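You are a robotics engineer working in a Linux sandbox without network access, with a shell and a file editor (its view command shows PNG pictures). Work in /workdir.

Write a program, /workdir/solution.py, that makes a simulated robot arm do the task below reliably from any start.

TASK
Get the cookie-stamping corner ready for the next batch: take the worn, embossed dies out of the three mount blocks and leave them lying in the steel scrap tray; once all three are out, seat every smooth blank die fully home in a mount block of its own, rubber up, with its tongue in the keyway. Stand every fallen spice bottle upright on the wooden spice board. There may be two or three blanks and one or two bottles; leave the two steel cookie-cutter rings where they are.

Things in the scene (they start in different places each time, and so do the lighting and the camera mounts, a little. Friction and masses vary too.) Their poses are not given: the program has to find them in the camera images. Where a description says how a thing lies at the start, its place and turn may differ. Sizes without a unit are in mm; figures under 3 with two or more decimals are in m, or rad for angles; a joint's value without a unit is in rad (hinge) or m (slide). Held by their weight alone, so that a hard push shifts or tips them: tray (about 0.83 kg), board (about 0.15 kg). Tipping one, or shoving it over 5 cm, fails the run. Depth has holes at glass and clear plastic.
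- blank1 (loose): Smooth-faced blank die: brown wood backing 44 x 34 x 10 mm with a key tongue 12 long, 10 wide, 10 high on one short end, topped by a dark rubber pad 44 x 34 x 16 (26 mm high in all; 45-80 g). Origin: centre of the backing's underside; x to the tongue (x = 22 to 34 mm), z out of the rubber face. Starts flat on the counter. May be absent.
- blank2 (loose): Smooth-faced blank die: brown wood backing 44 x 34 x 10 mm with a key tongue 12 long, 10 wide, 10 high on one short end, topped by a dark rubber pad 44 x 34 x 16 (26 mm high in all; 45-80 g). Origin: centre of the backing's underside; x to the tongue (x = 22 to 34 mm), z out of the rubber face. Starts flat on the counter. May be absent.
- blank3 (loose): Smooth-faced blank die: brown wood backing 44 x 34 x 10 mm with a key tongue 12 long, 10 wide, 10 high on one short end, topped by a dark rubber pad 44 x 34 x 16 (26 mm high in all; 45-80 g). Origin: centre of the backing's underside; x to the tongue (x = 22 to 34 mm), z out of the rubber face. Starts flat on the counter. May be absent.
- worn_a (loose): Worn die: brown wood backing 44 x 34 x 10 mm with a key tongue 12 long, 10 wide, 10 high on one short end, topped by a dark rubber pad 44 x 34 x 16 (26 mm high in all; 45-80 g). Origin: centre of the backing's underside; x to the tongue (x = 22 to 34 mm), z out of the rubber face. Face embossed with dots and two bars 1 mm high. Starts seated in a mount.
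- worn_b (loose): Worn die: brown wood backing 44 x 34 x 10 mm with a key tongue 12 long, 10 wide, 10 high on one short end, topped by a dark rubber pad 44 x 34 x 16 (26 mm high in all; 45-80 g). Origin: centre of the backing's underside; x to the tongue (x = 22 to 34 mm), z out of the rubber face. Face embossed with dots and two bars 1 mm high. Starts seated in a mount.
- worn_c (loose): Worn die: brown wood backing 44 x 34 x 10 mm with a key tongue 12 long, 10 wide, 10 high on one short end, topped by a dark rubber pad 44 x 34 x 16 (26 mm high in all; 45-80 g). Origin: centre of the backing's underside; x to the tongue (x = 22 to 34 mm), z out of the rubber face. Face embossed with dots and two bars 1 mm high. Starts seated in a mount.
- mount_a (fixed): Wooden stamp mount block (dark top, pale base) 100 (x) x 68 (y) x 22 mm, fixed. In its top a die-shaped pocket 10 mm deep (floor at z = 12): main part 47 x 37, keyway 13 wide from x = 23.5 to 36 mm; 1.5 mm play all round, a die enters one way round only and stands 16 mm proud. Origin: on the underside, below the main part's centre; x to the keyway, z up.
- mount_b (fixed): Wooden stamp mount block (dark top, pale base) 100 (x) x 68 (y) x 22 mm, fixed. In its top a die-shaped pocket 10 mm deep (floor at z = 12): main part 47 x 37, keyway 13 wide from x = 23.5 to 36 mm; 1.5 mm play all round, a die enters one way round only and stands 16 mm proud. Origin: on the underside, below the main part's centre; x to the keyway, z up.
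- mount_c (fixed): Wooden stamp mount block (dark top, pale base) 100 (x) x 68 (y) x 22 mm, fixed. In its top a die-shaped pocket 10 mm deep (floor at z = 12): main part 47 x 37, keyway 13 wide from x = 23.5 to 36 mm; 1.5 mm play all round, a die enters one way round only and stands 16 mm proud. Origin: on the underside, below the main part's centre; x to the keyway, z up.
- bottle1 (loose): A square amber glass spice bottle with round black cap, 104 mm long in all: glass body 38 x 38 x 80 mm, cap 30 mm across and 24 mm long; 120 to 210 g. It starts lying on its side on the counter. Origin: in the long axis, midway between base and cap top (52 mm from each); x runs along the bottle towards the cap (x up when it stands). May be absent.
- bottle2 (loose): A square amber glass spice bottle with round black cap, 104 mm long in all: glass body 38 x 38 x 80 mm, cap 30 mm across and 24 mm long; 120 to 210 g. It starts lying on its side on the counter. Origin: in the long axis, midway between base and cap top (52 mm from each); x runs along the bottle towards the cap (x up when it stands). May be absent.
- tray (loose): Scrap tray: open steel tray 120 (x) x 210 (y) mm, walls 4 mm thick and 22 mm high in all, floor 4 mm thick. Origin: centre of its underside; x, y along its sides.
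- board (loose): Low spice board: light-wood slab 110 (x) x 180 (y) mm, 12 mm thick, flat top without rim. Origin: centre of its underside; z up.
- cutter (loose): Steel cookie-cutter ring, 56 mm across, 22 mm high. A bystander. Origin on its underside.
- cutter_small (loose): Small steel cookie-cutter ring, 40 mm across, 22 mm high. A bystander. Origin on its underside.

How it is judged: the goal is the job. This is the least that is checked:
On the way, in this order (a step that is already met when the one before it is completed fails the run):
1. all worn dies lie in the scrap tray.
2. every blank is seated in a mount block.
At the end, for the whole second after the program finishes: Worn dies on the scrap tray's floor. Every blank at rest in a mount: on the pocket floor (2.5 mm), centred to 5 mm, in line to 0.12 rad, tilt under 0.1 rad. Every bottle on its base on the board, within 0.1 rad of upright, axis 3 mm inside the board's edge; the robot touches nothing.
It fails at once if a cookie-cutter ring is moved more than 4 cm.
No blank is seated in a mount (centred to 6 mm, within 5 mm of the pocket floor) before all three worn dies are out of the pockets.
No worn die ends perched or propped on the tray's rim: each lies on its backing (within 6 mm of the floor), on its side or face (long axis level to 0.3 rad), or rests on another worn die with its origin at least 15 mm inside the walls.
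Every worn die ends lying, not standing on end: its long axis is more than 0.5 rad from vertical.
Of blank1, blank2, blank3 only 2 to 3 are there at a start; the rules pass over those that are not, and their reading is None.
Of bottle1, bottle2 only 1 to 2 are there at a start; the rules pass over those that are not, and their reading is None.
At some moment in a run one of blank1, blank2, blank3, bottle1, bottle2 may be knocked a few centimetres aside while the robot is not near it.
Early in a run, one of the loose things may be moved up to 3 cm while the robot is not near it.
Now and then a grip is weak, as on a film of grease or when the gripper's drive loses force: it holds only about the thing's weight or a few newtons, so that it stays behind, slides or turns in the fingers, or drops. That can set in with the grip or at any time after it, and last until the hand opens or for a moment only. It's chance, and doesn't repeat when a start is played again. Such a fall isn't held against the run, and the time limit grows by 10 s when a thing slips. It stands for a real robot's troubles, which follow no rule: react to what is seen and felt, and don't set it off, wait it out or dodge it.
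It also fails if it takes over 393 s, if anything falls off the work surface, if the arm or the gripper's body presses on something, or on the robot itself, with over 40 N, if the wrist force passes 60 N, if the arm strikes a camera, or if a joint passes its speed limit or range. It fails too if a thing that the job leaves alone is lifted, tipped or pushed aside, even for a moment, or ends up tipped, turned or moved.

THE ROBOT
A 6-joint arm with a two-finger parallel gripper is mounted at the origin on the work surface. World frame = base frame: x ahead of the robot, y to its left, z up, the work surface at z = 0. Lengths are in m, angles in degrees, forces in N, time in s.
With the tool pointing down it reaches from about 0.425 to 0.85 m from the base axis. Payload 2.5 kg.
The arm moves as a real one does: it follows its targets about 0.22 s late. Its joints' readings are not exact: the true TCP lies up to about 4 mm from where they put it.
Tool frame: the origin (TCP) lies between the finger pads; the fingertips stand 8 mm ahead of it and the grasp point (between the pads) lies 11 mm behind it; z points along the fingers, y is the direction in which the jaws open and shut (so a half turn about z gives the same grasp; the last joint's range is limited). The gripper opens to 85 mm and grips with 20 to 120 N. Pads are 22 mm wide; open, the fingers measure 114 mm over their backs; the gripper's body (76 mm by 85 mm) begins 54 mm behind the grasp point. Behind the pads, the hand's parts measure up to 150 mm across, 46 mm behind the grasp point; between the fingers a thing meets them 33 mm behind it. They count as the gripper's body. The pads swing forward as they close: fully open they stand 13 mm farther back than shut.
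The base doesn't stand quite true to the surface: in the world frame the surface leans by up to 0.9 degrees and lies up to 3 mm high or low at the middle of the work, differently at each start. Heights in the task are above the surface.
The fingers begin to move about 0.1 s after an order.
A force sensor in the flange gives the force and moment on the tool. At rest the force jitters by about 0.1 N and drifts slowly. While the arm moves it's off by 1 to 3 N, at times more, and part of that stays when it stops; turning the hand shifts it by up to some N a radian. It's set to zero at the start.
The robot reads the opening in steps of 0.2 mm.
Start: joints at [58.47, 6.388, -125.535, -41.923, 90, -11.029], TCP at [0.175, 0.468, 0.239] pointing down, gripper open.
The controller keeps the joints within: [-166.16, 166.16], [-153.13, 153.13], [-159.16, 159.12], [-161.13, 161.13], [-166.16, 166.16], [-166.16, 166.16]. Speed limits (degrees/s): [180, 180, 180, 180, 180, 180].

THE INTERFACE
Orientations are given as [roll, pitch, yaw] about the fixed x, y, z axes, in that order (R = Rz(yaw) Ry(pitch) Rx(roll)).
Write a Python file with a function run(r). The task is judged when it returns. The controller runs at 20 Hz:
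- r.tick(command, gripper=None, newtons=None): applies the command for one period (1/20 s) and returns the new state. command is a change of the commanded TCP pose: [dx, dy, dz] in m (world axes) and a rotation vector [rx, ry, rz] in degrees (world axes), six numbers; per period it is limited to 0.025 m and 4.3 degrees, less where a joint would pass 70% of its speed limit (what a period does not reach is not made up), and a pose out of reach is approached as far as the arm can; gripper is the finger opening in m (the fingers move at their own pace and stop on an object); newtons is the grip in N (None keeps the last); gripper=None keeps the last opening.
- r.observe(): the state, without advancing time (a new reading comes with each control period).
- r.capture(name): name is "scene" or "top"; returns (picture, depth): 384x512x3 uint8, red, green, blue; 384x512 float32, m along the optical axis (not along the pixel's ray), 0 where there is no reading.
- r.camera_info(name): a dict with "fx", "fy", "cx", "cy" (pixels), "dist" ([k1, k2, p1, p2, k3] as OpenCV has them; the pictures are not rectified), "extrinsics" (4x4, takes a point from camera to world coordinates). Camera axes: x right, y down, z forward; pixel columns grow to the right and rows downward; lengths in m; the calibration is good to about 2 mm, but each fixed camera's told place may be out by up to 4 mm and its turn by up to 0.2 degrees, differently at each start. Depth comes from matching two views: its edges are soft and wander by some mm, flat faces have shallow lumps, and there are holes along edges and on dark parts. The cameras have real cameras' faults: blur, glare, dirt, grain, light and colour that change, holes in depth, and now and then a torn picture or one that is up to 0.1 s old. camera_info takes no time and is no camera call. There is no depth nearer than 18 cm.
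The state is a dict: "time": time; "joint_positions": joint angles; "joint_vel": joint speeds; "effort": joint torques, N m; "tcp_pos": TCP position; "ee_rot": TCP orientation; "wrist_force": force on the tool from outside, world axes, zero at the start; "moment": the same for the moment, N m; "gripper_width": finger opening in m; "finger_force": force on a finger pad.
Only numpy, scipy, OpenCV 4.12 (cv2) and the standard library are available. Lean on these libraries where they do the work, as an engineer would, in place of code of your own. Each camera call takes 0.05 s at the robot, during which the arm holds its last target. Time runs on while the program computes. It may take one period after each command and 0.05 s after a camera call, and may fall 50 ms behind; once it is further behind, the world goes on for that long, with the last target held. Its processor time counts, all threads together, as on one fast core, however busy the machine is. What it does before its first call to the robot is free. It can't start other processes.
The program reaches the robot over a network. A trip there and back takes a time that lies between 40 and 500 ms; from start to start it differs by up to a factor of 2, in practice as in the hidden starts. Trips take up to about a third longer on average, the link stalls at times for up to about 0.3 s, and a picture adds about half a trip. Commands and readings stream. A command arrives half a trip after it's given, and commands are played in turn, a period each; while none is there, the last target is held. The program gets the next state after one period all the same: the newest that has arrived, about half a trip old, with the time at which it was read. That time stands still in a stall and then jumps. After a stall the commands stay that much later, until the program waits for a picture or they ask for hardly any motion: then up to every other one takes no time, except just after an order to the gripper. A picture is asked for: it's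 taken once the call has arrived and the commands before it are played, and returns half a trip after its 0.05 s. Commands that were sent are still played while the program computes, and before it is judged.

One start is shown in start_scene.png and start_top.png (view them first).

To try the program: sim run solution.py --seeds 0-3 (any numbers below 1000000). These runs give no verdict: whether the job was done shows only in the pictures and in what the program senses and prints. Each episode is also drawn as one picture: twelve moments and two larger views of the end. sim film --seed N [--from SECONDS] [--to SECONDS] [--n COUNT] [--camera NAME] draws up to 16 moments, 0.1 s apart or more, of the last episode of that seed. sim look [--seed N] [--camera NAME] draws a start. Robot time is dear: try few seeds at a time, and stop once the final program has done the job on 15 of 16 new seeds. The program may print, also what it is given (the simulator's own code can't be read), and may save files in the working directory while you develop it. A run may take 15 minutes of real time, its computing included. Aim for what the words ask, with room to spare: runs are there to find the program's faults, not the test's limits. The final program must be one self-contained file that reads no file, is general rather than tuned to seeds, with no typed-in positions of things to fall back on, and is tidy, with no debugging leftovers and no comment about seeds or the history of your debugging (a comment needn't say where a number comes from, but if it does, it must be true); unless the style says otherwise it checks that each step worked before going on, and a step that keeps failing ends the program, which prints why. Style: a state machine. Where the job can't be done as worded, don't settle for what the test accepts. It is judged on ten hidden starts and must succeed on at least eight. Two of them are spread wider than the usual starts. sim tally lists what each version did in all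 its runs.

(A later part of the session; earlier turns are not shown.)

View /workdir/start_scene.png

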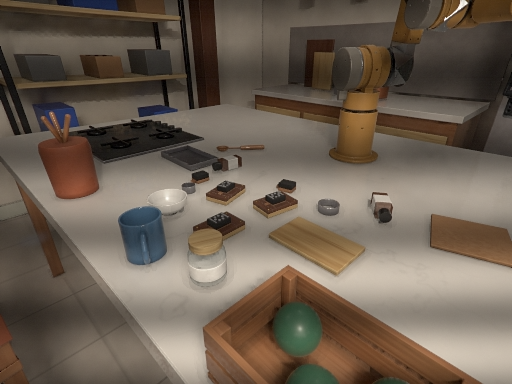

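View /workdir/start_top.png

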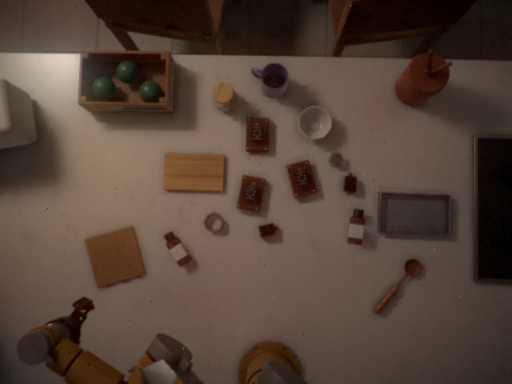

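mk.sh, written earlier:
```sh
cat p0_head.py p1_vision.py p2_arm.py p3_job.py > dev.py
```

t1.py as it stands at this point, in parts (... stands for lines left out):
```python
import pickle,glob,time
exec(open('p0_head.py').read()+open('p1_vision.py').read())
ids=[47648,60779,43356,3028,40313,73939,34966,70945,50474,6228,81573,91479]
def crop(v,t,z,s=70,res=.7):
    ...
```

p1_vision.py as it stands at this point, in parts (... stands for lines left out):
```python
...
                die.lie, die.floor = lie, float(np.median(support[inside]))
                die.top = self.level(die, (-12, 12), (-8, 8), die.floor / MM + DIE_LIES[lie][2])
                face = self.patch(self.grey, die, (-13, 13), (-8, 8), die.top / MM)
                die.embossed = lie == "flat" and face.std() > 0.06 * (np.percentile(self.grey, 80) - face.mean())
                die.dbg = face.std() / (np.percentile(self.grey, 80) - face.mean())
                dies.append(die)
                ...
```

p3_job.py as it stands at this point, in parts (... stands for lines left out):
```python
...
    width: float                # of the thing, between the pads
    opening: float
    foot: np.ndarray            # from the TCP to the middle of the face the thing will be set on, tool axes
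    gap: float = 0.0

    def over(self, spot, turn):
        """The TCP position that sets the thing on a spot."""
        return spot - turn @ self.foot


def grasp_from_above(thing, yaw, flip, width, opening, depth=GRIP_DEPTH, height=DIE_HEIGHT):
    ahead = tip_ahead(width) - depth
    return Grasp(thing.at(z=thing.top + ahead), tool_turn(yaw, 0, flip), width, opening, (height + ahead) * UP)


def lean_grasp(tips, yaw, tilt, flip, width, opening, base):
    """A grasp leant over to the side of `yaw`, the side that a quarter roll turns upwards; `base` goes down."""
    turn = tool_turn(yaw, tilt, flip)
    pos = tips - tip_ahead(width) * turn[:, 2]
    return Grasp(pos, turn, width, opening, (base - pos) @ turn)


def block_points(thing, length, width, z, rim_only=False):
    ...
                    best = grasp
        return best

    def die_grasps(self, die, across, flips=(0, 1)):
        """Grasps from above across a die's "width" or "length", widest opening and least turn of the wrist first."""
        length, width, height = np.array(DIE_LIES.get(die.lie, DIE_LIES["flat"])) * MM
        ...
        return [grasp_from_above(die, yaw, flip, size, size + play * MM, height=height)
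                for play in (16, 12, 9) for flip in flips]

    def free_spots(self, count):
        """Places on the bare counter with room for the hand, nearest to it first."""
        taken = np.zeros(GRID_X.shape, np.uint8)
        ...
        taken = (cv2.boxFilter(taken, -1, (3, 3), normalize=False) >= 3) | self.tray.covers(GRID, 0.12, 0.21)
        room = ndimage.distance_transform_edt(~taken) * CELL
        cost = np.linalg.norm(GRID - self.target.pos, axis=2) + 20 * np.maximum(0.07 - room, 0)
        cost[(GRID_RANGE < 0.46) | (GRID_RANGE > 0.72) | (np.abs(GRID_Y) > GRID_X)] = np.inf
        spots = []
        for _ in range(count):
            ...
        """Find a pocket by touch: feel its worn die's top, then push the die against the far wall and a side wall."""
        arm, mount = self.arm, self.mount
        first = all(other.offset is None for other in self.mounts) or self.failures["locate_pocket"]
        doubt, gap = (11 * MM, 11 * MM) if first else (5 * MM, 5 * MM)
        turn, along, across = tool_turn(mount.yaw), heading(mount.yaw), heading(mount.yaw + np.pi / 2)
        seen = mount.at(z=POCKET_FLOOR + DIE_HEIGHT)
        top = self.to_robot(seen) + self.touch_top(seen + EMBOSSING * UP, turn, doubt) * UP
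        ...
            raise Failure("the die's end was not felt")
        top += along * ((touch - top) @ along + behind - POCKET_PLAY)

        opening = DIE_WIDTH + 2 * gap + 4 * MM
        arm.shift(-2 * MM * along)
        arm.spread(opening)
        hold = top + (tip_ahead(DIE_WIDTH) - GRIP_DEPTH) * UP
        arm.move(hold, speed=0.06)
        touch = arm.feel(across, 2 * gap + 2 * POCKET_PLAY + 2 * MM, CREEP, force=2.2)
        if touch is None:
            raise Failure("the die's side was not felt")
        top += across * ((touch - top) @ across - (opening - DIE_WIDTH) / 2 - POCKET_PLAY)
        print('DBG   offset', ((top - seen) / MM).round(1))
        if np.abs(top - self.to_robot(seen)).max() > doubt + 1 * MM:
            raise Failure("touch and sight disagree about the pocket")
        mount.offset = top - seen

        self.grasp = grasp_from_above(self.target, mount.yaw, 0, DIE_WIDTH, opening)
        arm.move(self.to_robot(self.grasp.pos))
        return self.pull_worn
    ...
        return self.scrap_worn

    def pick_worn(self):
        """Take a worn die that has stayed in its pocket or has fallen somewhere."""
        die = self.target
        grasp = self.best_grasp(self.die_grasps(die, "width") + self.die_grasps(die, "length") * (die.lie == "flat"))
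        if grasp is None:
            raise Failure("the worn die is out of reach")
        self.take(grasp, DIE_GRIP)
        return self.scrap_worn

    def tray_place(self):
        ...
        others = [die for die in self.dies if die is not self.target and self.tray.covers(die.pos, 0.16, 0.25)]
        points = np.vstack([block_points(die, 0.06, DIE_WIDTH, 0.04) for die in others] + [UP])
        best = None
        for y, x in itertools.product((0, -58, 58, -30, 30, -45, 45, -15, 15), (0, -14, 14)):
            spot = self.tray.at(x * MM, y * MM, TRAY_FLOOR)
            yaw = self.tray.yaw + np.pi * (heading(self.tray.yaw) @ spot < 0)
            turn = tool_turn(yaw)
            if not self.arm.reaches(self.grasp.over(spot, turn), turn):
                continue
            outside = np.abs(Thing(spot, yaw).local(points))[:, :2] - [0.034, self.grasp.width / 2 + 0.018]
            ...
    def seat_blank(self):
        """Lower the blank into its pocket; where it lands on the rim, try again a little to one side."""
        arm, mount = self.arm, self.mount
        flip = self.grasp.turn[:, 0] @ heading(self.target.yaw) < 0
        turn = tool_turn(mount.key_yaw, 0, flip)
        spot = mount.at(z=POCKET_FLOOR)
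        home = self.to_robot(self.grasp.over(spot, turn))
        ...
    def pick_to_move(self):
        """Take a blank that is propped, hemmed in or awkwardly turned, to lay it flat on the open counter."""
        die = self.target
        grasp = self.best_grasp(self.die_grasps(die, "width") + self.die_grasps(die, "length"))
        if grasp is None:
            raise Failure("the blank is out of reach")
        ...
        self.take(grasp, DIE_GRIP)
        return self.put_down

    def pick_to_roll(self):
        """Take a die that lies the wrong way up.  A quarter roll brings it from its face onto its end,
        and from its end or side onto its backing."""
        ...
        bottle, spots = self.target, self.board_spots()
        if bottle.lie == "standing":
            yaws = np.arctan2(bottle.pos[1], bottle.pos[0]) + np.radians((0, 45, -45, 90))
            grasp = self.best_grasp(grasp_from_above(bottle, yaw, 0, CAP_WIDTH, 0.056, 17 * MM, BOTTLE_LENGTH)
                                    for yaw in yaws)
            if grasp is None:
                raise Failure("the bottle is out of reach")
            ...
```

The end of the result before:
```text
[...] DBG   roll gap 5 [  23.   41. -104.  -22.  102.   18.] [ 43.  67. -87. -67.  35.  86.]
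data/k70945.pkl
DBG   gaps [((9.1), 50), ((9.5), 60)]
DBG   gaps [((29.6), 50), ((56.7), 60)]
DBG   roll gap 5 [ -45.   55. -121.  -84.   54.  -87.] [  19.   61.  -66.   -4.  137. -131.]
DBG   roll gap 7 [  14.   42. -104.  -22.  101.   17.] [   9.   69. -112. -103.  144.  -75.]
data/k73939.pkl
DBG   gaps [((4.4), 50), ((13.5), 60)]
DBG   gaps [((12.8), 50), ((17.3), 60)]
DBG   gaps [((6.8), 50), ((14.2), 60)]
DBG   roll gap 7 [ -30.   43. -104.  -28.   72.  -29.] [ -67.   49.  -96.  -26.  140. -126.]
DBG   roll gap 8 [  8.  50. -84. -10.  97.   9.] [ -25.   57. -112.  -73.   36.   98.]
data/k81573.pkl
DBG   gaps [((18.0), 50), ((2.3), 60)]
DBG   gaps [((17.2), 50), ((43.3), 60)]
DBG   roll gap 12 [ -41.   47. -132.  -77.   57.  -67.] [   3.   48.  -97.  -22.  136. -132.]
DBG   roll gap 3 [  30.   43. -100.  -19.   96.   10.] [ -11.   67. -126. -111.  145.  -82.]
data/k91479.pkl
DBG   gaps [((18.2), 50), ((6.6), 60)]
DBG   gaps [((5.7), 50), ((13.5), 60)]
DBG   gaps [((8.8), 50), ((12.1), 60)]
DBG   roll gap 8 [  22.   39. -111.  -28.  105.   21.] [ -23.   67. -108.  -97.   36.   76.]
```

```bash
cd /workdir; time sim run dev.py --seeds 0 | sed 's/np.float64//g; s/DBG//'
```

```text
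seed 0: ran (112.12 s, 8.27 s of it while the program computed)
  peaks (forces smoothed over 0.04 s; joint_speed as a share of its limit): {'wrist_N': 34.84, 'joint_speed': 0.26}
  printed:
       mount [0.573 0.204 0.   ] [15. 16. 17. 17.] 0.8
       mount [ 0.532 -0.047  0.   ] [16. 17. 17. 18.] 1.6
       mount [ 0.677 -0.103  0.   ] [15. 15. 17. 18.] 2.0
       die b [0.434 0.099 0.   ] 78 flat top 26 fit 3.9 emb 0.015 False 0
       die b [ 0.549 -0.22   0.   ] -129 flat top 26 fit 4.3 emb 0.010 False 0
       bottle [0.348 0.333 0.   ] 0 flat top 39 fit 6.3
       tray [ 0.558 -0.387  0.   ] 2.9 board [0.528 0.399 0.   ] 2.2
     2.2 choose
     2.2 locate_pocket
       offset [-7.4  0.5  0.7]
     20.9 pull_worn
       dm [ 0.27  0.59 -0.05]
     22.9 scrap_worn
       early 0.5 False
     32.6 look
       mount [0.573 0.204 0.   ] [16. 17. 16. 17.] 0.8
       mount [ 0.532 -0.047  0.   ] [-9. -9. -7. -6.] 4.1
       mount [ 0.677 -0.103  0.   ] [16. 14. 17. 18.] 2.0
       die b [0.434 0.099 0.   ] 78 flat top 26 fit 3.8 emb 0.018 False 0
       die b [ 0.549 -0.22   0.   ] -129 flat top 26 fit 4.5 emb 0.011 False 0
       die W [ 0.558 -0.391  0.   ] -8 flat top 30 fit 3.6 emb 0.069 False 0
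       bottle [0.348 0.333 0.   ] 0 flat top 40 fit 6.1
       tray [ 0.558 -0.387  0.   ] 3.6 board [0.528 0.399 0.   ] 2.3
     34.8 choose
     34.8 locate_pocket
       offset [-8.  -0.6  0.2]
     52.8 pull_worn
       dm [0.06 0.17 0.02]
     54.9 scrap_worn
       early 0.7 False
     64.9 look
       mount [0.573 0.204 0.   ] [-10. -11.  -9.  -8.] 2.6
       mount [ 0.532 -0.047  0.   ] [-9. -7. -7. -7.] 6.7
       mount [ 0.677 -0.103  0.   ] [14. 12. 16. 14.] 2.0
       die b [0.369 0.109 0.   ] 71 flat top 26 fit 4.2 emb 0.015 True [0.0017 0.0066]
       die b [ 0.549 -0.22   0.   ] -130 flat top 26 fit 4.1 emb 0.013 False 0
       die W [ 0.559 -0.391  0.   ] -13 flat top 30 fit 4.0 emb 0.069 False 0
       die W [ 0.566 -0.334  0.   ] -8 flat top 30 fit 3.6 emb 0.074 False 0
       bottle [0.348 0.333 0.   ] 0 flat top 39 fit 6.2
       tray [ 0.558 -0.387  0.   ] 3.9 board [0.528 0.399 0.   ] 2.3
     67.2 choose
     67.2 locate_pocket
       offset [-6.3  1.1  0.5]
     85.7 pull_worn
       dm [ 0.17  0.8  -0.01]
     87.8 scrap_worn
       early 0.7 False
     97.5 look
       mount [0.573 0.204 0.   ] [-8. -9. -8. -8.] 4.4
       mount [ 0.532 -0.047  0.   ] [-10.  -7.  -9.  -9.] 8.5
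       mount [ 0.677 -0.103  0.   ] [-11. -11.  -9. -10.] 4.7
       die b [0.37  0.109 0.   ] 70 flat top 26 fit 3.7 emb 0.014 True [0.0008 0.0043]
       die b [ 0.549 -0.22   0.   ] -130 flat top 26 fit 4.4 emb 0.012 False 0
       die W [ 0.551 -0.449  0.   ] -8 flat top 30 fit 4.5 emb 0.067 False 0
       die W [ 0.559 -0.391  0.   ] -12 flat top 30 fit 4.1 emb 0.072 False 0
       die W [ 0.566 -0.334  0.   ] -8 flat top 30 fit 3.3 emb 0.075 False 0
       bottle [0.348 0.333 0.   ] 0 flat top 39 fit 5.9
       tray [ 0.558 -0.387  0.   ] 4.4 board [0.528 0.399 0.   ] 2.3
     99.7 choose
     99.7 pick_blank
       gaps [None, None]
     99.7 pick_to_move
    pick_to_move: the blank is out of reach
     99.7 recover
     99.7 look
       mount [0.573 0.204 0.   ] [-10.  -9.  -8. -11.] 6.4
       mount [ 0.532 -0.047  0.   ] [-10.  -9.  -8.  -7.] 10.9
       mount [ 0.677 -0.103  0.   ] [-12. -13. -10. -10.] 5.4
       die b [0.369 0.109 0.   ] 71 flat top 26 fit 4.4 emb 0.016 True [0.0021 0.0041]
       die b [ 0.549 -0.22   0.   ] -129 flat top 26 fit 4.0 emb 0.011 False 0
       die W [ 0.551 -0.449  0.   ] -8 flat top 30 fit 4.8 emb 0.067 False 0
       die W [ 0.559 -0.391  0.   ] -13 flat top 30 fit 4.0 emb 0.068 False 0
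       die W [ 0.566 -0.333  0.   ] -9 flat top 30 fit 3.5 emb 0.074 False 0
       bottle [0.348 0.333 0.   ] 0 flat top 38 fit 5.8
       tray [ 0.558 -0.387  0.   ] 4.4 board [0.528 0.399 0.   ] 2.2
     99.7 choose
     99.7 pick_blank
       gaps [None, None]
     99.7 pick_to_move
    pick_to_move: the blank is out of reach
     99.7 recover
     99.7 look
       mount [0.573 0.204 0.   ] [ -9.  -9.  -9. -10.] 8.9
       mount [ 0.532 -0.047  0.   ] [-9. -9. -7. -7.] 12.8
       mount [ 0.677 -0.103  0.   ] [-10. -13.  -9. -10.] 8.0
       die b [0.37  0.109 0.   ] 71 flat top 26 fit 4.4 emb 0.012 True [0.0013 0.0049]
       die b [ 0.549 -0.22   0.   ] -129 flat top 26 fit 4.2 emb 0.012 False 0
       die W [ 0.551 -0.449  0.   ] -8 flat top 30 fit 5.0 emb 0.067 False 0
       die W [ 0.559 -0.391  0.   ] -11 flat top 30 fit 3.6 emb 0.071 False 0
       die W [ 0.566 -0.334  0.   ] -8 flat top 30 fit 3.7 emb 0.077 False 0
       bottle [0.348 0.333 0.   ] 0 flat top 38 fit 6.2
       tray [ 0.558 -0.387  0.   ] 4.4 board [0.528 0.399 0.   ] 2.3
     99.7 choose
     99.7 pick_blank
       gaps [None, None]
     99.7 pick_to_move
    pick_to_move: the blank is out of reach
     99.7 recover
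     99.7 look
       mount [0.573 0.204 0.   ] [-10. -10.  -8.  -8.] 10.9
       mount [ 0.532 -0.047  0.   ] [-5. -6. -7. -7.] 15.2
       mount [ 0.677 -0.103  0.   ] [-11. -14.  -8.  -8.] 9.5
       die b [0.369 0.109 0.   ] 71 flat top 26 fit 3.8 emb 0.015 True [0.0026 0.0059]
       die b [ 0.549 -0.22   0.   ] -130 flat top 26 fit 4.1 emb 0.011 False 0
       die W [ 0.551 -0.449  0.   ] -8 flat top 30 fit 4.5 emb 0.069 False 0
       die W [ 0.559 -0.391  0.   ] -12 flat top 30 fit 4.2 emb 0.067 False 0
       die W [ 0.566 -0.334  0.   ] -8 flat top 30 fit 3.7 emb 0.075 False 0
       bottle [0.348 0.333 0.   ] 0 flat top 38 fit 5.3
       tray [ 0.558 -0.387  0.   ] 4.4 board [0.528 0.399 0.   ] 2.4
     99.7 choose
     99.7 pick_blank
       gaps [None, None]
     99.7 pick_to_move
    pick_to_move: the blank is out of reach
    Giving up: the step 'pick_to_move' keeps failing (the blank is out of reach).
seed 0 drawn, picture: /workdir/pics/film_17_0.png
1 run

real	1m57.516s
user	0m0.031s
sys	0m0.004s
```

```bash
cd /workdir; python3 - <<'E'
s=open('p1_vision.py').read()
s=s.replace("face.std() > 0.06 *","face.std() > 0.045 *")
open('p1_vision.py','w').write(s)
s=open('p3_job.py').read()
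s=s.replace('''def grasp_from_above(thing, yaw, flip, width, opening, depth=GRIP_DEPTH, height=DIE_HEIGHT):
    ahead = tip_ahead(width) - depth
    return Grasp(thing.at(z=thing.top + ahead), tool_turn(yaw, 0, flip), width, opening, (height + ahead) * UP)


''','')
s=s.replace('''    gap: float = 0.0

    def over''','''    tilt: float = 0.0           # the hand's lean about the jaws' axis
    flip: int = 0
    gap: float = 0.0

    def over''')
s=s.replace('''    """A grasp leant over to the side of `yaw`, the side that a quarter roll turns upwards; `base` goes down."""''','''    """A grasp with the fingertips at `tips`; `base` is the middle of the face the thing will be set on."""''')
s=s.replace('''    return Grasp(pos, turn, width, opening, (base - pos) @ turn)
''','''    return Grasp(pos, turn, width, opening, (base - pos) @ turn, tilt, flip)


def top_grasp(thing, yaw, flip, width, opening, tilt=0.0, depth=GRIP_DEPTH, height=DIE_HEIGHT):
    """A grasp on a thing's upper part, for carrying it the way up it is."""
    tips = thing.at(z=thing.top - depth) - depth * np.tan(tilt) / 2 * heading(yaw)
    return lean_grasp(tips, yaw, tilt, flip, width, opening, thing.at(z=thing.top - height))
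''')
a=s.index('    def die_grasps');b=s.index('    def free_spots')
s=s[:a]+'''    def die_grasps(self, die, across, flips=(0, 1), tilt=0.0):
        """Grasps across a die's "width" or "length", widest opening and least turn of the wrist first."""
        length, width, height = np.array(DIE_LIES.get(die.lie, DIE_LIES["flat"])) * MM
        yaw, size = (die.yaw, width) if across == "width" else (die.yaw + np.pi / 2, length)
        flips = sorted(flips, key=lambda flip: -heading(yaw + np.pi * flip) @ die.pos)
        return [top_grasp(die, yaw, flip, size, size + play * MM, tilt, height=height)
                for play in (16, 12, 9) for flip in flips]

    def any_die_grasp(self, die):
        """The best way to take a die; leaning the hand reaches one that lies too near or too far."""
        grasp = self.best_grasp(grasp for tilt in np.radians((0, 14, -14, 28, -28)) for across in ("width", "length")
                                for grasp in self.die_grasps(die, across, tilt=tilt))
        if grasp is None:
            raise Failure("the die is out of reach")
        return grasp

'''+s[b:]
s=s.replace('''        grasp = self.best_grasp(self.die_grasps(die, "width") + self.die_grasps(die, "length") * (die.lie == "flat"))
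        if grasp is None:
            raise Failure("the worn die is out of reach")
        self.take(grasp, DIE_GRIP)
''','''        self.take(self.any_die_grasp(die), DIE_GRIP)
''').replace('''fallen somewhere."""
        die = self.target
        self.take(self.any_die_grasp(die), DIE_GRIP)''','''fallen somewhere."""
        self.take(self.any_die_grasp(self.target), DIE_GRIP)''')
s=s.replace('''            turn = tool_turn(yaw)
            if not self.arm.reaches''','''            turn = tool_turn(yaw, self.grasp.tilt, self.grasp.flip) if self.grasp.tilt else tool_turn(yaw)
            if not self.arm.reaches''')
s=s.replace('''        for y, x in itertools.product((0, -58, 58, -30, 30, -45, 45, -15, 15), (0, -14, 14)):
            spot = self.tray.at(x * MM, y * MM, TRAY_FLOOR)
            yaw = self.tray.yaw + np.pi * (heading(self.tray.yaw) @ spot < 0)
            turn = tool_turn(yaw, self.grasp.tilt, self.grasp.flip) if self.grasp.tilt else tool_turn(yaw)
''','''        yaw = self.tray.yaw + np.pi * (heading(self.tray.yaw) @ self.tray.pos < 0)
        for y, x, back in itertools.product((0, -58, 58, -30, 30, -45, 45, -15, 15), (0, -14, 14), (0, 1)):
            spot = self.tray.at(x * MM, y * MM, TRAY_FLOOR)
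            turn = tool_turn(yaw + np.pi * (back + self.grasp.flip), self.grasp.tilt, self.grasp.flip)
''')
a=s.index('        grasp = self.best_grasp(self.die_grasps(die, "width") + self.die_grasps(die, "length"))');b=s.index('    def pick_to_roll')
s=s[:a]+'''        grasp, spot = self.any_die_grasp(die), self.free_spots(1)[0]
        jaws = np.arctan2(grasp.turn[1, 0], grasp.turn[0, 0]) + np.pi * grasp.flip
        outwards = np.arctan2(spot[1], spot[0])
        for change in np.radians((0, 45, -45, 90, -90, 135, -135)):
            turn = tool_turn(jaws + outwards - die.yaw + change, grasp.tilt, grasp.flip)
            if self.arm.reaches(grasp.over(spot, turn) - 15 * MM * UP, turn, 0.1):
                self.destination = spot, turn
                self.take(grasp, DIE_GRIP)
                return self.put_down
        raise Failure("there is no place in reach to lay the blank")

'''+s[b:]
s=s.replace("GRID_RANGE < 0.46","GRID_RANGE < 0.48")
s=s.replace('''        flip = self.grasp.turn[:, 0] @ heading(self.target.yaw) < 0
        turn = tool_turn(mount.key_yaw, 0, flip)''','''        turn = tool_turn(mount.key_yaw, 0, self.grasp.flip)''')
s=s.replace("grasp_from_above(self.target, mount.yaw","top_grasp(self.target, mount.yaw")
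s=s.replace('''grasp_from_above(bottle, yaw, 0, CAP_WIDTH, 0.056, 17 * MM, BOTTLE_LENGTH)
                                    for yaw in yaws)''','''top_grasp(bottle, yaw, 0, CAP_WIDTH, 0.056, depth=17 * MM, height=BOTTLE_LENGTH)
                                    for yaw in yaws)''')
s=s.replace('''        doubt, gap = (11 * MM, 11 * MM) if first else (5 * MM, 5 * MM)
''','''        doubt, gap = (11 * MM, 15 * MM) if first else (5 * MM, 6 * MM)
''').replace("> doubt + 1 * MM:","> gap:").replace("opening = DIE_WIDTH + 2 * gap + 4 * MM","opening = DIE_WIDTH + 2 * gap + 2 * MM").replace("2 * gap + 2 * POCKET_PLAY + 2 * MM, CREEP,","2 * gap + 2 * POCKET_PLAY, SLOW,")
open('p3_job.py','w').write(s)
E
cat > p9_dev.py <<'E'

import pickle
_Job=Job
def run(r):
    log=[];caps=[];tag=['']
    class W:
        def tick(s,c,**k):
            st=r.tick(c,**k);log.append(dict(st,c=c,k=k,tag=tag[0]));return st
        def capture(s,n):
            f=r.capture(n);caps.append((log[-1]['time'] if log else 0,f));return f
        observe=staticmethod(r.observe);camera_info=staticmethod(r.camera_info)
    of=Arm.feel
    def feel(a,*x,**k):
        a.settle();n=len(log);t=of(a,*x,**k);marks.append((n,len(log),x[0].round(1)));return t
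    marks=[];Arm.feel=feel
    j=Job(W())
    try:j.run()
    finally:
        F=np.array([s['wrist_force'] for s in log])
        print('peaks',[(round(log[b-1]['time']),round(float(np.linalg.norm(F[a:b+20]-F[a],axis=1).max()))) for a,b,d in marks if np.linalg.norm(F[a:b+20]-F[a],axis=1).max()>22])
        k=int(abs(r.camera_info('top')['extrinsics'][0][3])*1e8)%100000;print('id',k,'maxF at',log[np.linalg.norm(F,axis=1).argmax()]['time'])
        pickle.dump(dict(log=log,caps=caps,info=r.camera_info('top')),open(f'/workdir/data/r{k}.pkl','wb'))
E
echo 'cat p0_head.py p1_vision.py p2_arm.py p3_job.py p9_dev.py > dev.py' > mk.sh; sh mk.sh
cat > go.sh <<'E'
sh mk.sh; sim run ${2:-dev.py} --seeds $1 | sed 's/np.float64//g; s/DBG//' > run_$1.log
E
sh go.sh 0-1; grep -v -e '  mount' -e '  tray' -e choose -e ' look$' run_0-1.log | grep -v -E 'die [bW] .*flat.*False 0$' | uniq
```

```text
seed 0: ran (115.7 s, 8.36 s of it while the program computed)
  peaks (forces smoothed over 0.04 s; joint_speed as a share of its limit): {'wrist_N': 34.96, 'joint_speed': 0.26}
  printed:
       bottle [0.348 0.333 0.   ] 0 flat top 39 fit 6.3
     2.2 locate_pocket
       offset [-7.4  0.5  0.7]
     21.1 pull_worn
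       dm [ 0.23  0.65 -0.04]
     23.2 scrap_worn
       early 0.5 False
       bottle [0.348 0.333 0.   ] 0 flat top 38 fit 6.3
     35.1 locate_pocket
       offset [-7.9 -0.6  0.2]
     52.4 pull_worn
       dm [-0.02  0.02 -0.01]
     54.5 scrap_worn
       early 0.7 False
       die b [0.369 0.109 0.   ] 70 flat top 26 fit 4.4 emb 0.013 True [0.0023 0.008 ]
       bottle [0.348 0.333 0.   ] 0 flat top 39 fit 6.6
     66.6 locate_pocket
       offset [-6.3  1.2  0.5]
     84.5 pull_worn
       dm [ 0.19  0.82 -0.01]
     86.5 scrap_worn
       early 0.7 False
       die b [0.369 0.109 0.   ] 71 flat top 26 fit 4.2 emb 0.015 True [0.0028 0.0055]
       bottle [0.348 0.333 0.   ] 0 flat top 39 fit 6.3
     98.3 pick_blank
       gaps [None, None]
     98.3 pick_to_move
    pick_to_move: a pose is out of the arm's reach
     101.0 recover
       die b [0.37  0.109 0.   ] 71 flat top 26 fit 4.4 emb 0.013 True [0.0015 0.0082]
       bottle [0.348 0.333 0.   ] 0 flat top 38 fit 6.0
     102.6 pick_blank
       gaps [None, None]
     102.6 pick_to_move
    pick_to_move: a pose is out of the arm's reach
     105.2 recover
       die b [0.37  0.109 0.   ] 71 flat top 26 fit 4.4 emb 0.013 True [0.0014 0.0076]
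       bottle [0.348 0.333 0.   ] 0 flat top 38 fit 6.4
     106.8 pick_blank
       gaps [None, None]
     106.8 pick_to_move
    pick_to_move: a pose is out of the arm's reach
     109.6 recover
       die b [0.369 0.109 0.   ] 70 flat top 26 fit 3.6 emb 0.012 True [0.0008 0.0053]
       bottle [0.348 0.333 0.   ] 0 flat top 38 fit 5.3
     111.2 pick_blank
       gaps [None, None]
     111.2 pick_to_move
    pick_to_move: a pose is out of the arm's reach
    Giving up: the step 'pick_to_move' keeps failing (a pose is out of the arm's reach).
    peaks [(11, 34), (15, 35), (44, 25), (48, 29), (52, 26), (75, 26), (80, 30)]
    id 11811 maxF at 15.8417
seed 1: ran (223.74 s, 11.31 s of it while the program computed)
  peaks (forces smoothed over 0.04 s; joint_speed as a share of its limit): {'wrist_N': 38.49, 'joint_speed': 0.52}
  printed:
       bottle [0.339 0.3   0.   ] 28 flat top 39 fit 6.6
       bottle [ 0.372 -0.351  0.   ] 312 flat top 35 fit 7.4
     2.1 locate_pocket
       offset [ 0.3 -6.2 -2.6]
     22.3 pull_worn
       dm [0.12 0.74 0.05]
     24.4 scrap_worn
    scrap_worn: the thing slipped out of the fingers
     26.5 recover
       lost at [ 0.56  -0.019  0.046]
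       bottle [0.339 0.3   0.   ] 28 flat top 39 fit 6.8
       bottle [ 0.372 -0.351  0.   ] 312 flat top 35 fit 6.6
     29.4 pick_worn
       width 42.2 force 61
     39.0 scrap_worn
       early 1.6 False
       bottle [0.342 0.3   0.   ] 26 flat top 38 fit 6.6
       bottle [ 0.336 -0.297  0.   ] 312 flat top 39 fit 7.0
     50.6 locate_pocket
       offset [-0.  -5.7 -2.4]
     67.6 pull_worn
       dm [ 0.31  1.03 -0.06]
     69.6 scrap_worn
       early 1.1 False
       bottle [0.342 0.3   0.   ] 28 flat top 37 fit 6.7
       bottle [ 0.336 -0.297  0.   ] 312 flat top 38 fit 6.4
     80.7 locate_pocket
       offset [-0.2 -6.6 -3.1]
     97.9 pull_worn
       dm [ 0.11  0.85 -0.06]
     99.9 scrap_worn
       early 1.6 False
       bottle [ 0.336 -0.297  0.   ] 312 flat top 38 fit 7.0
       bottle [0.342 0.3   0.   ] 26 flat top 38 fit 6.9
     111.6 pick_blank
       gaps [((8.7), 50), ((14.5), 60)]
       squeeze 43.4
       width 32.3 force 60
     127.7 seat_blank
       seat 0 0 early -0.5 False
       bottle [0.339 0.3   0.   ] 28 flat top 38 fit 6.2
       bottle [ 0.336 -0.297  0.   ] 312 flat top 39 fit 7.1
     138.7 pick_blank
       gaps [((14.4), 50), ((6.6), 60)]
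       squeeze 43.4
       width 32.1 force 60
     155.4 seat_blank
       seat 0 0 early 0.6 False
       bottle [0.342 0.3   0.   ] 28 flat top 39 fit 7.0
       bottle [ 0.336 -0.297  0.   ] 312 flat top 40 fit 6.6
     167.2 pick_bottle
       roll gap 4 [  29.   38. -109.  -21.   91.    0.] [ 36.  71. -90. -84.  37.  74.]
       width 37.1 force 72
     178.5 stand_bottle
       early 4.9 False
       bottle [0.596 0.325 0.   ] 0 standing top 113 fit 0.0
       bottle [ 0.336 -0.297  0.   ] 312 flat top 38 fit 6.5
     191.9 pick_bottle
       roll gap 6 [ -52.   38. -110.  -22.   87.   -3.] [  -4.   58. -106.  -66.  145.  -98.]
       width 37.1 force 71
     205.0 stand_bottle
       early 4.2 False
       bottle [0.597 0.325 0.   ] 0 standing top 113 fit 0.0
       bottle [0.611 0.229 0.   ] 0 standing top 114 fit 0.0
    Job done after 220 s.
    peaks [(11, 29), (17, 32), (59, 27), (63, 34), (89, 26), (93, 38), (135, 40), (163, 30), (177, 35), (204, 41)]
    id 7425 maxF at 204.3917
seed 0 drawn, picture: /workdir/pics/film_19_0.png
seed 1 drawn, picture: /workdir/pics/film_19_1.png
2 run
```

View /workdir/pics/film_19_1.png

```bash
cd /workdir; sed -n '/^seed 1: /,$p' run_0-1.log | sed -n 14,40p; cat > seg.py <<'E'
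import pickle,sys,numpy as np
np.set_printoptions(precision=1,suppress=True,linewidth=200)
d=pickle.load(open(f'data/r{sys.argv[1]}.pkl','rb'));a,b=map(float,sys.argv[2:4]);st=int(sys.argv[4]) if len(sys.argv)>4 else 2
c=np.array([0.17510276, 0.46833175, 0.23930682]);F0=None
for i,s in enumerate(d['log']):
    c=c+s['c'][:3]
    if a<=s['time']<=b and (i%st==0 or s['k']):
        if F0 is None:F0=s['wrist_force'];M0=s['moment']
        print('%.2f'%s['time'],c*1e3,(s['tcp_pos']-c)*1e3,s['wrist_force']-F0,(s['moment']-M0)*10,'%.1f %.0f'%(s['gripper_width']*1e3,s['finger_force']),s['k'] or '')
E
python3 seg.py 7425 203.2 206; echo;  python3 seg.py 7425 134.3 137; echo; python3 seg.py 7425 92.5 95; echo; python3 seg.py 7425 22 27 3
```

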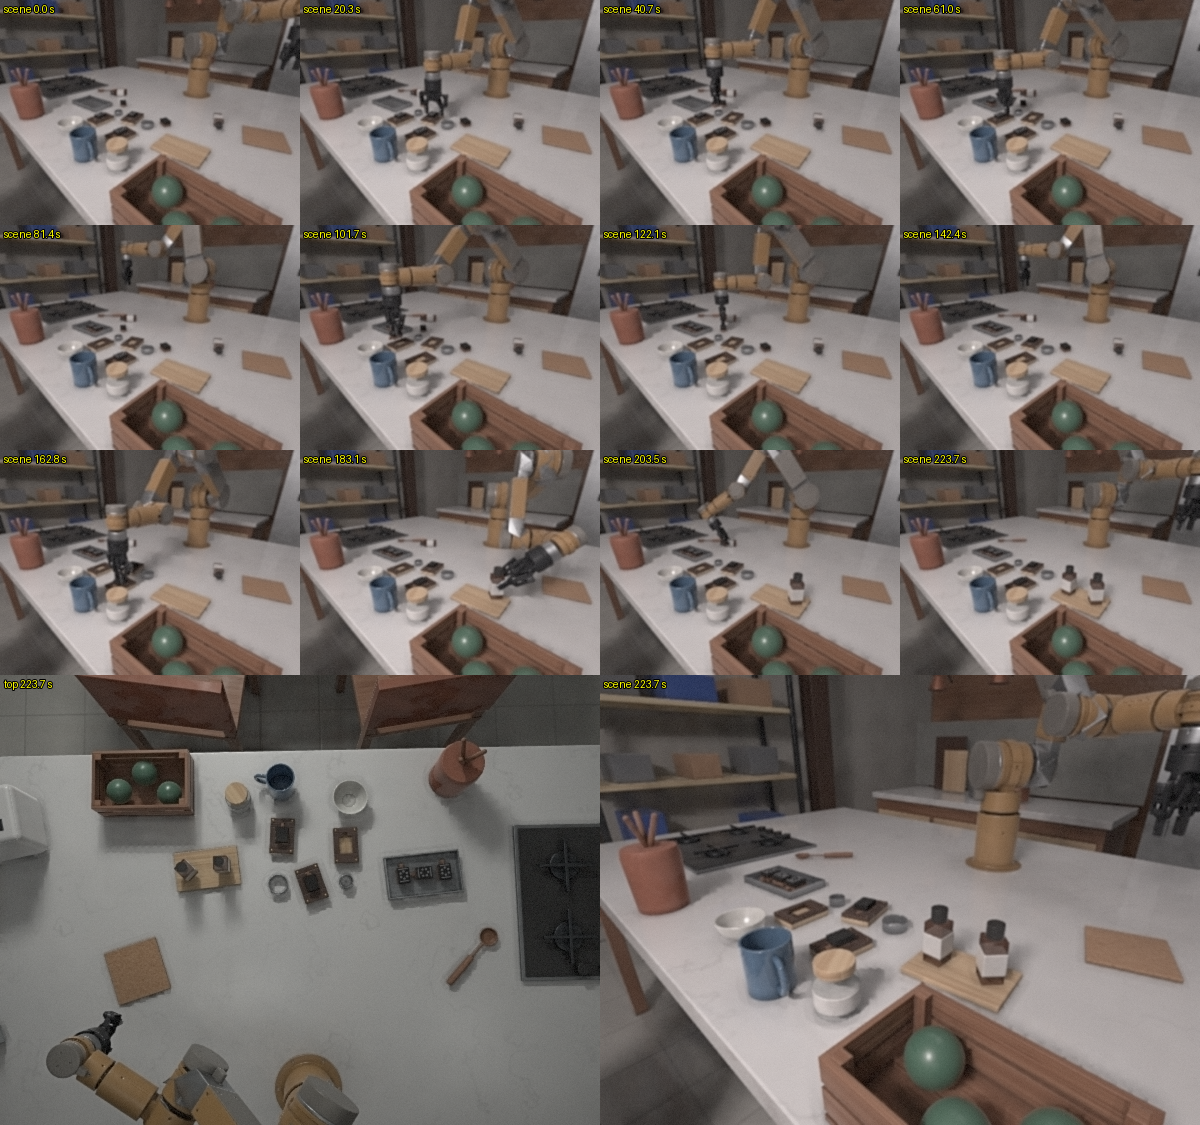

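```text
       offset [ 0.3 -6.2 -2.6]
     22.3 pull_worn
       dm [0.12 0.74 0.05]
     24.4 scrap_worn
    scrap_worn: the thing slipped out of the fingers
     26.5 recover
       lost at [ 0.56  -0.019  0.046]
     27.6 look
       mount [ 0.667 -0.112  0.   ] [18. 20. 16. 16.] 2.0
       mount [0.698 0.067 0.   ] [17. 14. 14. 15.] 2.0
       mount [ 0.56  -0.013  0.   ] [13. 14. 15. 17.] 1.8
       die b [ 0.465 -0.193  0.   ] 53 flat top 26 fit 4.5 emb 0.008 False 0
       die b [0.493 0.125 0.   ] -112 flat top 26 fit 4.2 emb 0.014 False 0
       bottle [0.339 0.3   0.   ] 28 flat top 39 fit 6.8
       bottle [ 0.372 -0.351  0.   ] 312 flat top 35 fit 6.6
       tray [ 0.582 -0.327  0.   ] 3.2 board [0.609 0.282 0.   ] 2.6
     29.4 choose
     29.4 pick_worn
       width 42.2 force 61
     39.0 scrap_worn
       early 1.6 False
     48.2 look
       mount [ 0.667 -0.112  0.   ] [16. 18. 18. 17.] 2.0
       mount [0.698 0.067 0.   ] [16. 14. 14. 14.] 2.0
       mount [ 0.56  -0.013  0.   ] [-10.  -8. -10.  -9.] 5.2
       die b [ 0.465 -0.193  0.   ] 53 flat top 26 fit 4.4 emb 0.007 False 0
       die b [0.493 0.126 0.   ] -113 flat top 26 fit 4.0 emb 0.014 False 0
203.24 [ 331.4 -297.6   19.8] [-0.   0.   4.7] [0. 0. 0.] [0. 0. 0.] 60.0 0 
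203.34 [ 331.4 -297.6   19.8] [-0.1 -0.   3.9] [ 0.2 -0.3 -0.4] [0.  0.1 0.3] 60.0 0 
203.44 [ 331.4 -297.6   19.8] [-0.1 -0.   3.1] [ 0.1 -0.1 -0.9] [ 0.  -0.   0.1] 60.0 0 
203.54 [ 331.4 -297.6   19.8] [-0.1 -0.   2.3] [-0.2  0.2 -0.3] [-0.  -0.1  0.2] 60.0 0 
203.64 [ 331.4 -297.6   19.8] [-0.1 -0.   1.5] [-0.4  0.9 -1.3] [0.1 0.  0. ] 60.0 0 
203.74 [ 331.4 -297.6   19.8] [-0.1  0.   0.7] [ 0.4  0.7 -1.2] [0.1 0.1 0.1] 60.0 0 
203.84 [ 331.4 -297.6   19.8] [-0.1  0.1  0.3] [ 0.5 -0.  -1.2] [ 0.  -0.   0.1] 60.0 0 {'gripper': 0.0, 'newtons': 70}
203.94 [ 331.4 -297.6   19.8] [-0.1  0.   0.1] [ 0.7  0.  -0.6] [ 0.  0. -0.] 60.0 0 
204.04 [ 331.4 -297.6   19.8] [-0.1 -0.   0.1] [ 0.5 -0.1 -0.5] [-0.   0.1  0.2] 60.0 0 
204.14 [ 331.4 -297.6   19.8] [-0.1 -0.   0.1] [ 0.3  0.5 -0.4] [0.1 0.1 0.1] 60.0 0 
204.24 [ 331.4 -297.6   19.8] [-0.1 -0.   0. ] [ 0.   0.1 -0.7] [0.1 0.  0.1] 58.7 0 
204.34 [ 331.4 -297.6   19.8] [0.1 0.1 0. ] [ 1.7  1.  -0.3] [ 1.  -1.4 -1.1] 44.4 0 
204.44 [ 331.4 -297.6   19.8] [ 0.6 -1.   0.5] [ 1.3 -1.6 -0.8] [-2.3 -1.7  0.2] 37.1 70 
204.53 [ 331.4 -297.6   19.8] [ 0.4 -0.5  0.4] [ 0.4 -0.5 -0.4] [ 1.2  0.4 -0.1] 37.1 71 
204.64 [ 331.4 -297.6   22.4] [ 0.3 -0.4 -2.2] [ 0.7 -0.8  2.9] [4.1 3.  0. ] 37.1 71 
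204.74 [ 331.4 -297.6   26.4] [ 0.2 -0.4 -6.2] [ 0.4 -0.3  3.6] [ 5.   3.4 -0.1] 37.1 71 
204.84 [ 331.5 -297.7   30.3] [  0.1  -0.4 -10.2] [ 1.  -0.9  3.4] [ 4.6  3.  -0.2] 37.1 71 
204.93 [ 331.6 -297.7   34.3] [  0.1  -0.4 -14.1] [ 1.2 -0.8  3.7] [4.5 2.9 0. ] 37.1 71 
205.04 [ 331.6 -297.7   34.9] [  0.1  -0.4 -14.7] [ 1.9 -0.9  3.5] [3.7 2.3 0.1] 37.1 71 
205.14 [ 331.6 -297.7   37.5] [ -1.3   1.3 -17. ] [ 0.1  0.4 -3.2] [-1.2 -1.2  0.1] 37.1 71 
205.23 [ 331.7 -297.7   46.7] [ -1.4   1.4 -23.2] [ 0.6 -0.4 -2.4] [-1.3 -1.1  0.1] 37.1 71 
205.34 [ 332.  -297.8   64.4] [ -1.6   1.4 -36.6] [ 0.8  0.3 -2.6] [-1.1 -1.1  0. ] 37.1 71 
205.43 [ 332.3 -297.8   90.1] [ -1.3   0.6 -58.5] [-0.2 -0.3 -2. ] [-1.2 -0.9 -0. ] 37.1 71 
205.53 [ 332.7 -297.9  120.4] [ -1.5   0.4 -86.5] [-0.1 -0.5 -3. ] [-1.2 -1.   0.1] 37.1 71 
205.64 [ 333.1 -298.   150.7] [  -2.4    1.1 -113.9] [ 0.5 -1.  -3.3] [-1.3 -1.2 -0.1] 37.1 71 
205.74 [ 333.4 -298.1  176.4] [  -2.8    1.3 -131.8] [-0.2 -0.3 -2.9] [-1.4 -1.3  0.1] 37.1 71 
205.84 [ 333.7 -298.1  194.1] [  -2.8    1.  -134.7] [-0.8  0.7 -3.1] [-1.5 -1.4  0.1] 37.1 71 
205.94 [ 333.8 -298.2  203.3] [  -2.5    0.5 -122. ] [ 1.2 -0.8 -3.7] [-1.3 -1.2 -0.1] 37.1 71 

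134.33 [560.8 -18.9  28.7] [-0.   0.   2.7] [0. 0. 0.] [0. 0. 0.] 32.3 60 
134.43 [560.8 -18.9  28.2] [-0.   0.   2.7] [-0.3 -0.2  0.1] [-0.2  0.1 -0.1] 32.3 60 
134.53 [560.8 -18.9  27.7] [-0.   0.   2.7] [-0.1 -0.1  0.5] [-0.1  0.2 -0. ] 32.3 60 
134.62 [560.8 -18.9  27.2] [0.  0.  2.8] [-1.   0.3  1.6] [ 0.1  1.2 -0.1] 32.3 60 
134.73 [560.8 -18.9  26.7] [ 0.5 -0.   3.3] [-1.3  0.2  3.7] [0.6 3.1 0.1] 32.3 60 
134.83 [560.8 -18.9  26.2] [ 0.8 -0.1  3.7] [-2.2  0.1  8.1] [ 1.   5.5 -0.1] 32.3 60 
134.93 [560.9 -19.   30.2] [ 1.2 -0.2 -0.3] [-2.8  0.6 10.5] [ 1.6  7.  -0.1] 32.3 61 
135.03 [560.9 -19.   30.2] [ 1.3 -0.2 -0.3] [-7.8  1.  17.2] [ 3.3 18.2  0.5] 32.3 61 
135.13 [560.9 -19.   30.2] [ 1.4 -0.2 -0.4] [-13.8   1.3  24.2] [ 4.9 29.1  0.8] 32.3 62 {'gripper': 0.044300000000000006, 'newtons': None}
135.23 [560.9 -19.   30.2] [ 1.5 -0.2 -0.4] [-19.7   1.   30.9] [ 6.  40.3  1.1] 32.3 63 
135.33 [560.9 -19.   30.2] [ 1.5 -0.2 -0.4] [-21.6   1.8  33.6] [ 6.2 45.1  0.8] 32.3 63 
135.43 [560.9 -19.   30.2] [ 1.4 -0.2 -0.3] [-7.9 -0.3 14.2] [ 1.7 16.6  1.1] 32.3 61 
135.53 [560.9 -19.   30.2] [ 1.1 -0.1 -0.4] [-0.4 -0.7  1.9] [-0.5 -0.3 -0.2] 33.7 12 
135.63 [560.9 -19.   30.2] [ 0.3  0.1 -0.9] [0.2 0.  1.8] [-0. -0.  0.] 44.2 0 
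135.73 [560.9 -19.   32.2] [ 0.4  0.2 -2.4] [0.7 0.4 1.1] [-0.1  0.1 -0.1] 44.4 0 
135.83 [561.  -19.   39.2] [ 0.   0.2 -9.3] [ 0.6 -0.2  0.6] [-0.1  0.1 -0.1] 44.4 0 
135.93 [561.1 -19.   46.2] [ -0.1   0.2 -16.1] [ 0.1 -0.3  0.6] [-0.2  0.2 -0.1] 44.4 0 
136.03 [561.1 -19.   48.2] [ -0.2   0.3 -18. ] [ 0.4 -0.1  0.4] [-0.   0.2 -0.2] 44.4 0 
136.13 [561.1 -19.   49.8] [ -0.3   0.3 -19.6] [ 0.3 -0.3  0.9] [-0.  -0.  -0.2] 44.4 0 
136.23 [561.2 -19.   58.5] [ -0.9   0.4 -26.6] [0.  0.1 0.5] [-0.3  0.1 -0. ] 44.4 0 
136.33 [561.4 -19.1  69.7] [ -0.7   0.3 -32.4] [-0.7  0.5  1.5] [-0.1  0.1 -0.2] 44.4 0 
136.43 [561.4 -19.1  74.6] [  0.    0.2 -31. ] [-0.5  0.7  2. ] [-0.   0.2 -0. ] 44.4 0 
136.53 [561.4 -19.1  74.8] [  0.1   0.2 -27.7] [-0.5 -0.5  1.2] [-0.1 -0.  -0.1] 44.4 0 
136.63 [561.2 -21.   75.2] [ -0.6   2.2 -26. ] [-0.3  1.1 -0.4] [-0.   0.2  0.1] 44.4 0 
136.73 [560.3 -27.7  76.5] [  0.2   9.  -20.6] [ 0.4 -0.6  0.7] [-0.2  0.2 -0.2] 44.4 0 
136.83 [558.1 -41.7  79.2] [  3.6  22.7 -13.5] [ 0.4 -0.1  1.7] [-0.1  0.  -0.2] 44.4 0 
136.93 [554.  -63.9  83.5] [  8.3  44.9 -11.4] [ 0.7 -0.2  3. ] [-0.1 -0.1 -0.1] 44.4 0 

92.53 [665.8  62.4  30.1] [-2.7  0.1  0.1] [0. 0. 0.] [0. 0. 0.] 0.0 0 
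92.63 [666.3  62.4  30.1] [-2.7  0.1  0. ] [-0.1  0.3 -0.1] [ 0.  -0.1 -0.1] 0.0 0 
92.73 [666.8  62.4  30.1] [-2.7  0.1  0. ] [-0.1 -0.  -0.5] [ 0.  -0.  -0.1] 0.0 0 
92.83 [667.3  62.3  30.1] [-2.8  0.1  0. ] [ 0.3 -0.1 -0.2] [ 0.   0.  -0.1] 0.0 0 
92.93 [667.8  62.3  30.1] [-2.8  0.1  0. ] [-0.1 -0.  -0.5] [ 0.1  0.  -0. ] 0.0 0 
93.03 [668.3  62.3  30. ] [-2.8  0.1  0. ] [0.  0.2 0.3] [-0.   0.1  0. ] 0.0 0 
93.13 [668.8  62.3  30. ] [-2.8  0.1  0. ] [ 0.2 -0.  -0.1] [-0.   0.5 -0.1] 0.0 0 
93.23 [669.3  62.2  30. ] [-2.8  0.1  0. ] [0.2 0.2 0.1] [-0.1  0.3 -0. ] 0.0 0 
93.33 [669.8  62.2  30. ] [-3.   0.2 -0. ] [-2.4  0.5  2.4] [ 0.4  5.5 -0. ] -0.0 1 
93.43 [666.6  62.4  30.1] [ 0.4  0.1 -0.2] [-9.9  0.8  7.8] [ 0.9 19.  -0.3] -0.0 5 
93.53 [665.   62.4  30.1] [ 2.1  0.  -0.3] [-15.8   0.3  12. ] [ 0.6 30.5 -0.5] -0.0 8 
93.63 [664.6  62.5  30.1] [ 2.5  0.  -0.3] [-21.7   0.2  17. ] [ 0.3 42.  -0.5] -0.0 11 {'gripper': 0.048, 'newtons': None}
93.73 [664.6  62.5  30.1] [ 2.6  0.  -0.4] [-27.8   0.5  21.5] [ 0.5 53.5 -0.6] -0.0 14 
93.83 [664.6  62.5  30.1] [ 2.7  0.  -0.4] [-30.4   0.6  24.1] [ 0.6 59.1 -0.6] -0.0 16 
93.93 [664.6  62.5  30.1] [ 2.5  0.  -0.4] [-17.9   0.4  17.7] [ 1.  33.6 -0.5] -0.0 9 
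94.03 [664.6  62.5  30.1] [ 1.4 -0.3 -1.2] [ 0.1 -1.7  0.9] [-0.3  0.  -0.1] 1.4 0 
94.12 [664.6  62.5  30.1] [ 0.   0.1 -1.8] [-0.  -0.3  0.5] [ 0.   0.1 -0.2] 14.6 0 
94.23 [664.6  62.5  30.1] [ 0.1 -0.2 -0.9] [ 0.2 -0.5  0.6] [-0.2 -0.2 -0.1] 30.8 0 
94.33 [664.6  62.5  30.1] [ 0.  -0.  -0.5] [ 0.2 -0.2  0.6] [ 0.1  0.1 -0.2] 45.7 0 
94.43 [665.   62.4  30.1] [-0.3 -0.1 -0.2] [ 0.2 -0.2  0.9] [ 0.  -0.1 -0.2] 47.9 0 
94.53 [670.   62.2  29.8] [-5.4  0.1  0.2] [ 0.1 -0.3  1.1] [ 0.  -0.  -0.1] 47.9 0 
94.62 [675.8  62.   29.5] [-11.2   0.4   0.5] [-0.2 -0.2  0.5] [-0.1 -0.1 -0.1] 47.9 0 
94.73 [681.5  61.7  29.2] [-16.9   0.6   0.8] [-0.  -0.   0.6] [ 0.  -0.1  0. ] 47.9 0 
94.83 [687.3  61.5  28.9] [-22.7   1.    1.2] [0.3 0.2 0.6] [-0.1 -0.1 -0.1] 47.9 0 
94.92 [693.   61.2  28.6] [-28.    1.2   1.6] [ 0.  -0.5 -0.4] [0.1 0.3 0. ] 47.9 0 

22.14 [557.6  -8.4  30.5] [-1.9  6.5  1.2] [0. 0. 0.] [0. 0. 0.] 66.0 4 
22.29 [560.8 -18.7  30.4] [-5.2 17.1  1.6] [ 0.3 -2.3  1.4] [-3.6 -0.8 -0.1] 66.0 5 
22.44 [560.9 -19.   30.4] [-5.3 17.4  1.7] [ 0.3 -1.   1.5] [-1.8 -0.4  0. ] 66.0 4 
22.59 [560.9 -19.   30.4] [-4.9 16.5  0.9] [-1.8  9.5 -1.3] [17.   3.2  0.1] 66.0 0 
22.74 [560.9 -19.   30.4] [-1.5  7.   0.9] [-1.2  6.8 -2.3] [16.   2.8  0.2] 66.0 0 
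22.89 [560.9 -19.   30.4] [-0.4  1.9  0.3] [-0.9  8.8 -2. ] [16.1  2.9  0.1] 66.0 0 
23.04 [560.9 -19.   30.4] [-0.1  0.7  0.1] [-2.1  8.7 -1.9] [16.3  2.9  0.4] 66.0 0 
23.18 [560.9 -19.   30.4] [-0.1  0.4  0. ] [-2.1  8.6 -1.7] [16.4  2.9  0.3] 66.0 0 {'gripper': 0.0, 'newtons': 60}
23.34 [560.9 -19.   30.4] [-0.   0.2  0. ] [-2.3  8.6 -1.7] [16.2  2.9  0.3] 66.0 0 
23.49 [560.9 -19.   30.4] [-0.   0.1  0. ] [-1.6  8.4 -1.5] [16.2  3.   0.3] 66.0 0 
23.64 [560.9 -19.   30.4] [0. 0. 0.] [-1.8  8.6 -1.6] [16.3  3.   0.3] 57.8 0 
23.78 [560.9 -19.   30.4] [-0.  0.  0.] [-1.5  8.9 -1.9] [16.3  3.   0.1] 36.5 0 
23.94 [560.9 -19.   30.4] [ 0.2 -0.1  0.4] [-4.1  8.3  3.7] [17.2 10.2  0.7] 32.1 59 
24.09 [560.9 -19.   32.9] [ 0.1 -0.1 -2.4] [-1.4  8.  -2.4] [16.1  2.9  0. ] 33.3 23 
24.24 [561.  -19.   38.9] [-0.  -0.  -8.5] [-1.8  7.9 -1.6] [16.5  2.8  0.1] 34.0 1 
24.39 [561.1 -19.   44.9] [ -0.1  -0.  -14.5] [-1.8  8.1 -1.7] [16.3  2.9  0.2] 34.0 1 
24.54 [561.1 -19.   46.9] [ -0.7   0.1 -16.8] [-1.   7.7 -3. ] [16.2  2.7  0. ] 34.0 1 
24.69 [561.3 -19.   61.1] [ -0.2   0.  -26.1] [-1.6  8.7 -2.8] [16.6  3.1  0.1] 34.0 1 
24.84 [561.5 -19.1  75.4] [ -0.2   0.  -34.2] [-2.2  7.6 -2.3] [16.5  3.2  0. ] 33.8 1 
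24.99 [561.5 -19.1  76.9] [ -0.4   0.1 -31.8] [-0.9  7.9 -3.4] [16.4  3.  -0. ] 20.4 0 
25.14 [563.1 -23.7  76.8] [ -2.6   4.7 -24.2] [-0.7  7.8 -2.1] [16.4  3.   0.2] 0.2 0 
25.29 [568.9 -41.6  76.7] [-6.9 22.4 -8.5] [-0.9  7.8 -1.2] [16.3  3.   0. ] 0.0 0 
25.43 [578.2 -75.9  76.5] [-16.1  56.7  -1.2] [-1.7  7.6 -1.5] [16.2  3.1  0. ] 0.0 0 
25.59 [ 586.8 -121.    76.2] [-25.7 100.1  -0.8] [-2.1  8.8 -2.5] [16.6  3.3  0.1] 0.0 0 
25.74 [ 592.  -168.8   76. ] [-26.1 137.1   1.4] [-1.8  7.6 -2.5] [16.8  3.   0.1] 0.0 0 
25.89 [ 593.2 -217.9   75.9] [-19.9 161.3   0.9] [-1.5  9.8 -3.2] [16.7  3.1  0.1] 0.0 0 
26.04 [ 590.4 -267.1   75.7] [ -8.3 172.5   0.6] [-1.   8.6 -1.5] [16.6  2.9  0.1] 0.0 0 
26.19 [ 585.3 -306.5   75.7] [  3.8 166.9   0.2] [-1.5  8.1 -2.5] [16.5  2.9  0.1] 0.0 0 
26.34 [ 581.4 -327.9   75.7] [ 11.1 140.4  -0.2] [-1.3  9.1 -3.3] [16.3  3.1  0. ] 0.0 0 
26.49 [ 580.3 -333.4   75.7] [11.7 96.7 -0.6] [-2.4  8.7 -4.1] [16.3  3.1  0.1] 0.0 0 
26.59 [ 580.3 -333.4   75.7] [ 9.2 65.8 -0.8] [-3.2  9.9 -4.5] [15.9  3.   0.1] 0.0 0 {'gripper': 0.01, 'newtons': None}
26.64 [ 580.3 -333.4   75.7] [ 7.6 51.8 -0.9] [-1.9  7.7 -1.2] [15.9  3.   0. ] 0.0 0 
26.79 [ 580.3 -333.4   75.7] [ 2.6 20.1 -1.1] [-3.2  7.6 -2.1] [15.6  3.   0.2] 0.0 0 
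26.94 [ 580.3 -333.4   75.7] [ 0.5  5.8 -0.6] [-3.   8.1 -2.4] [16.   3.3  0.1] 0.0 0
```

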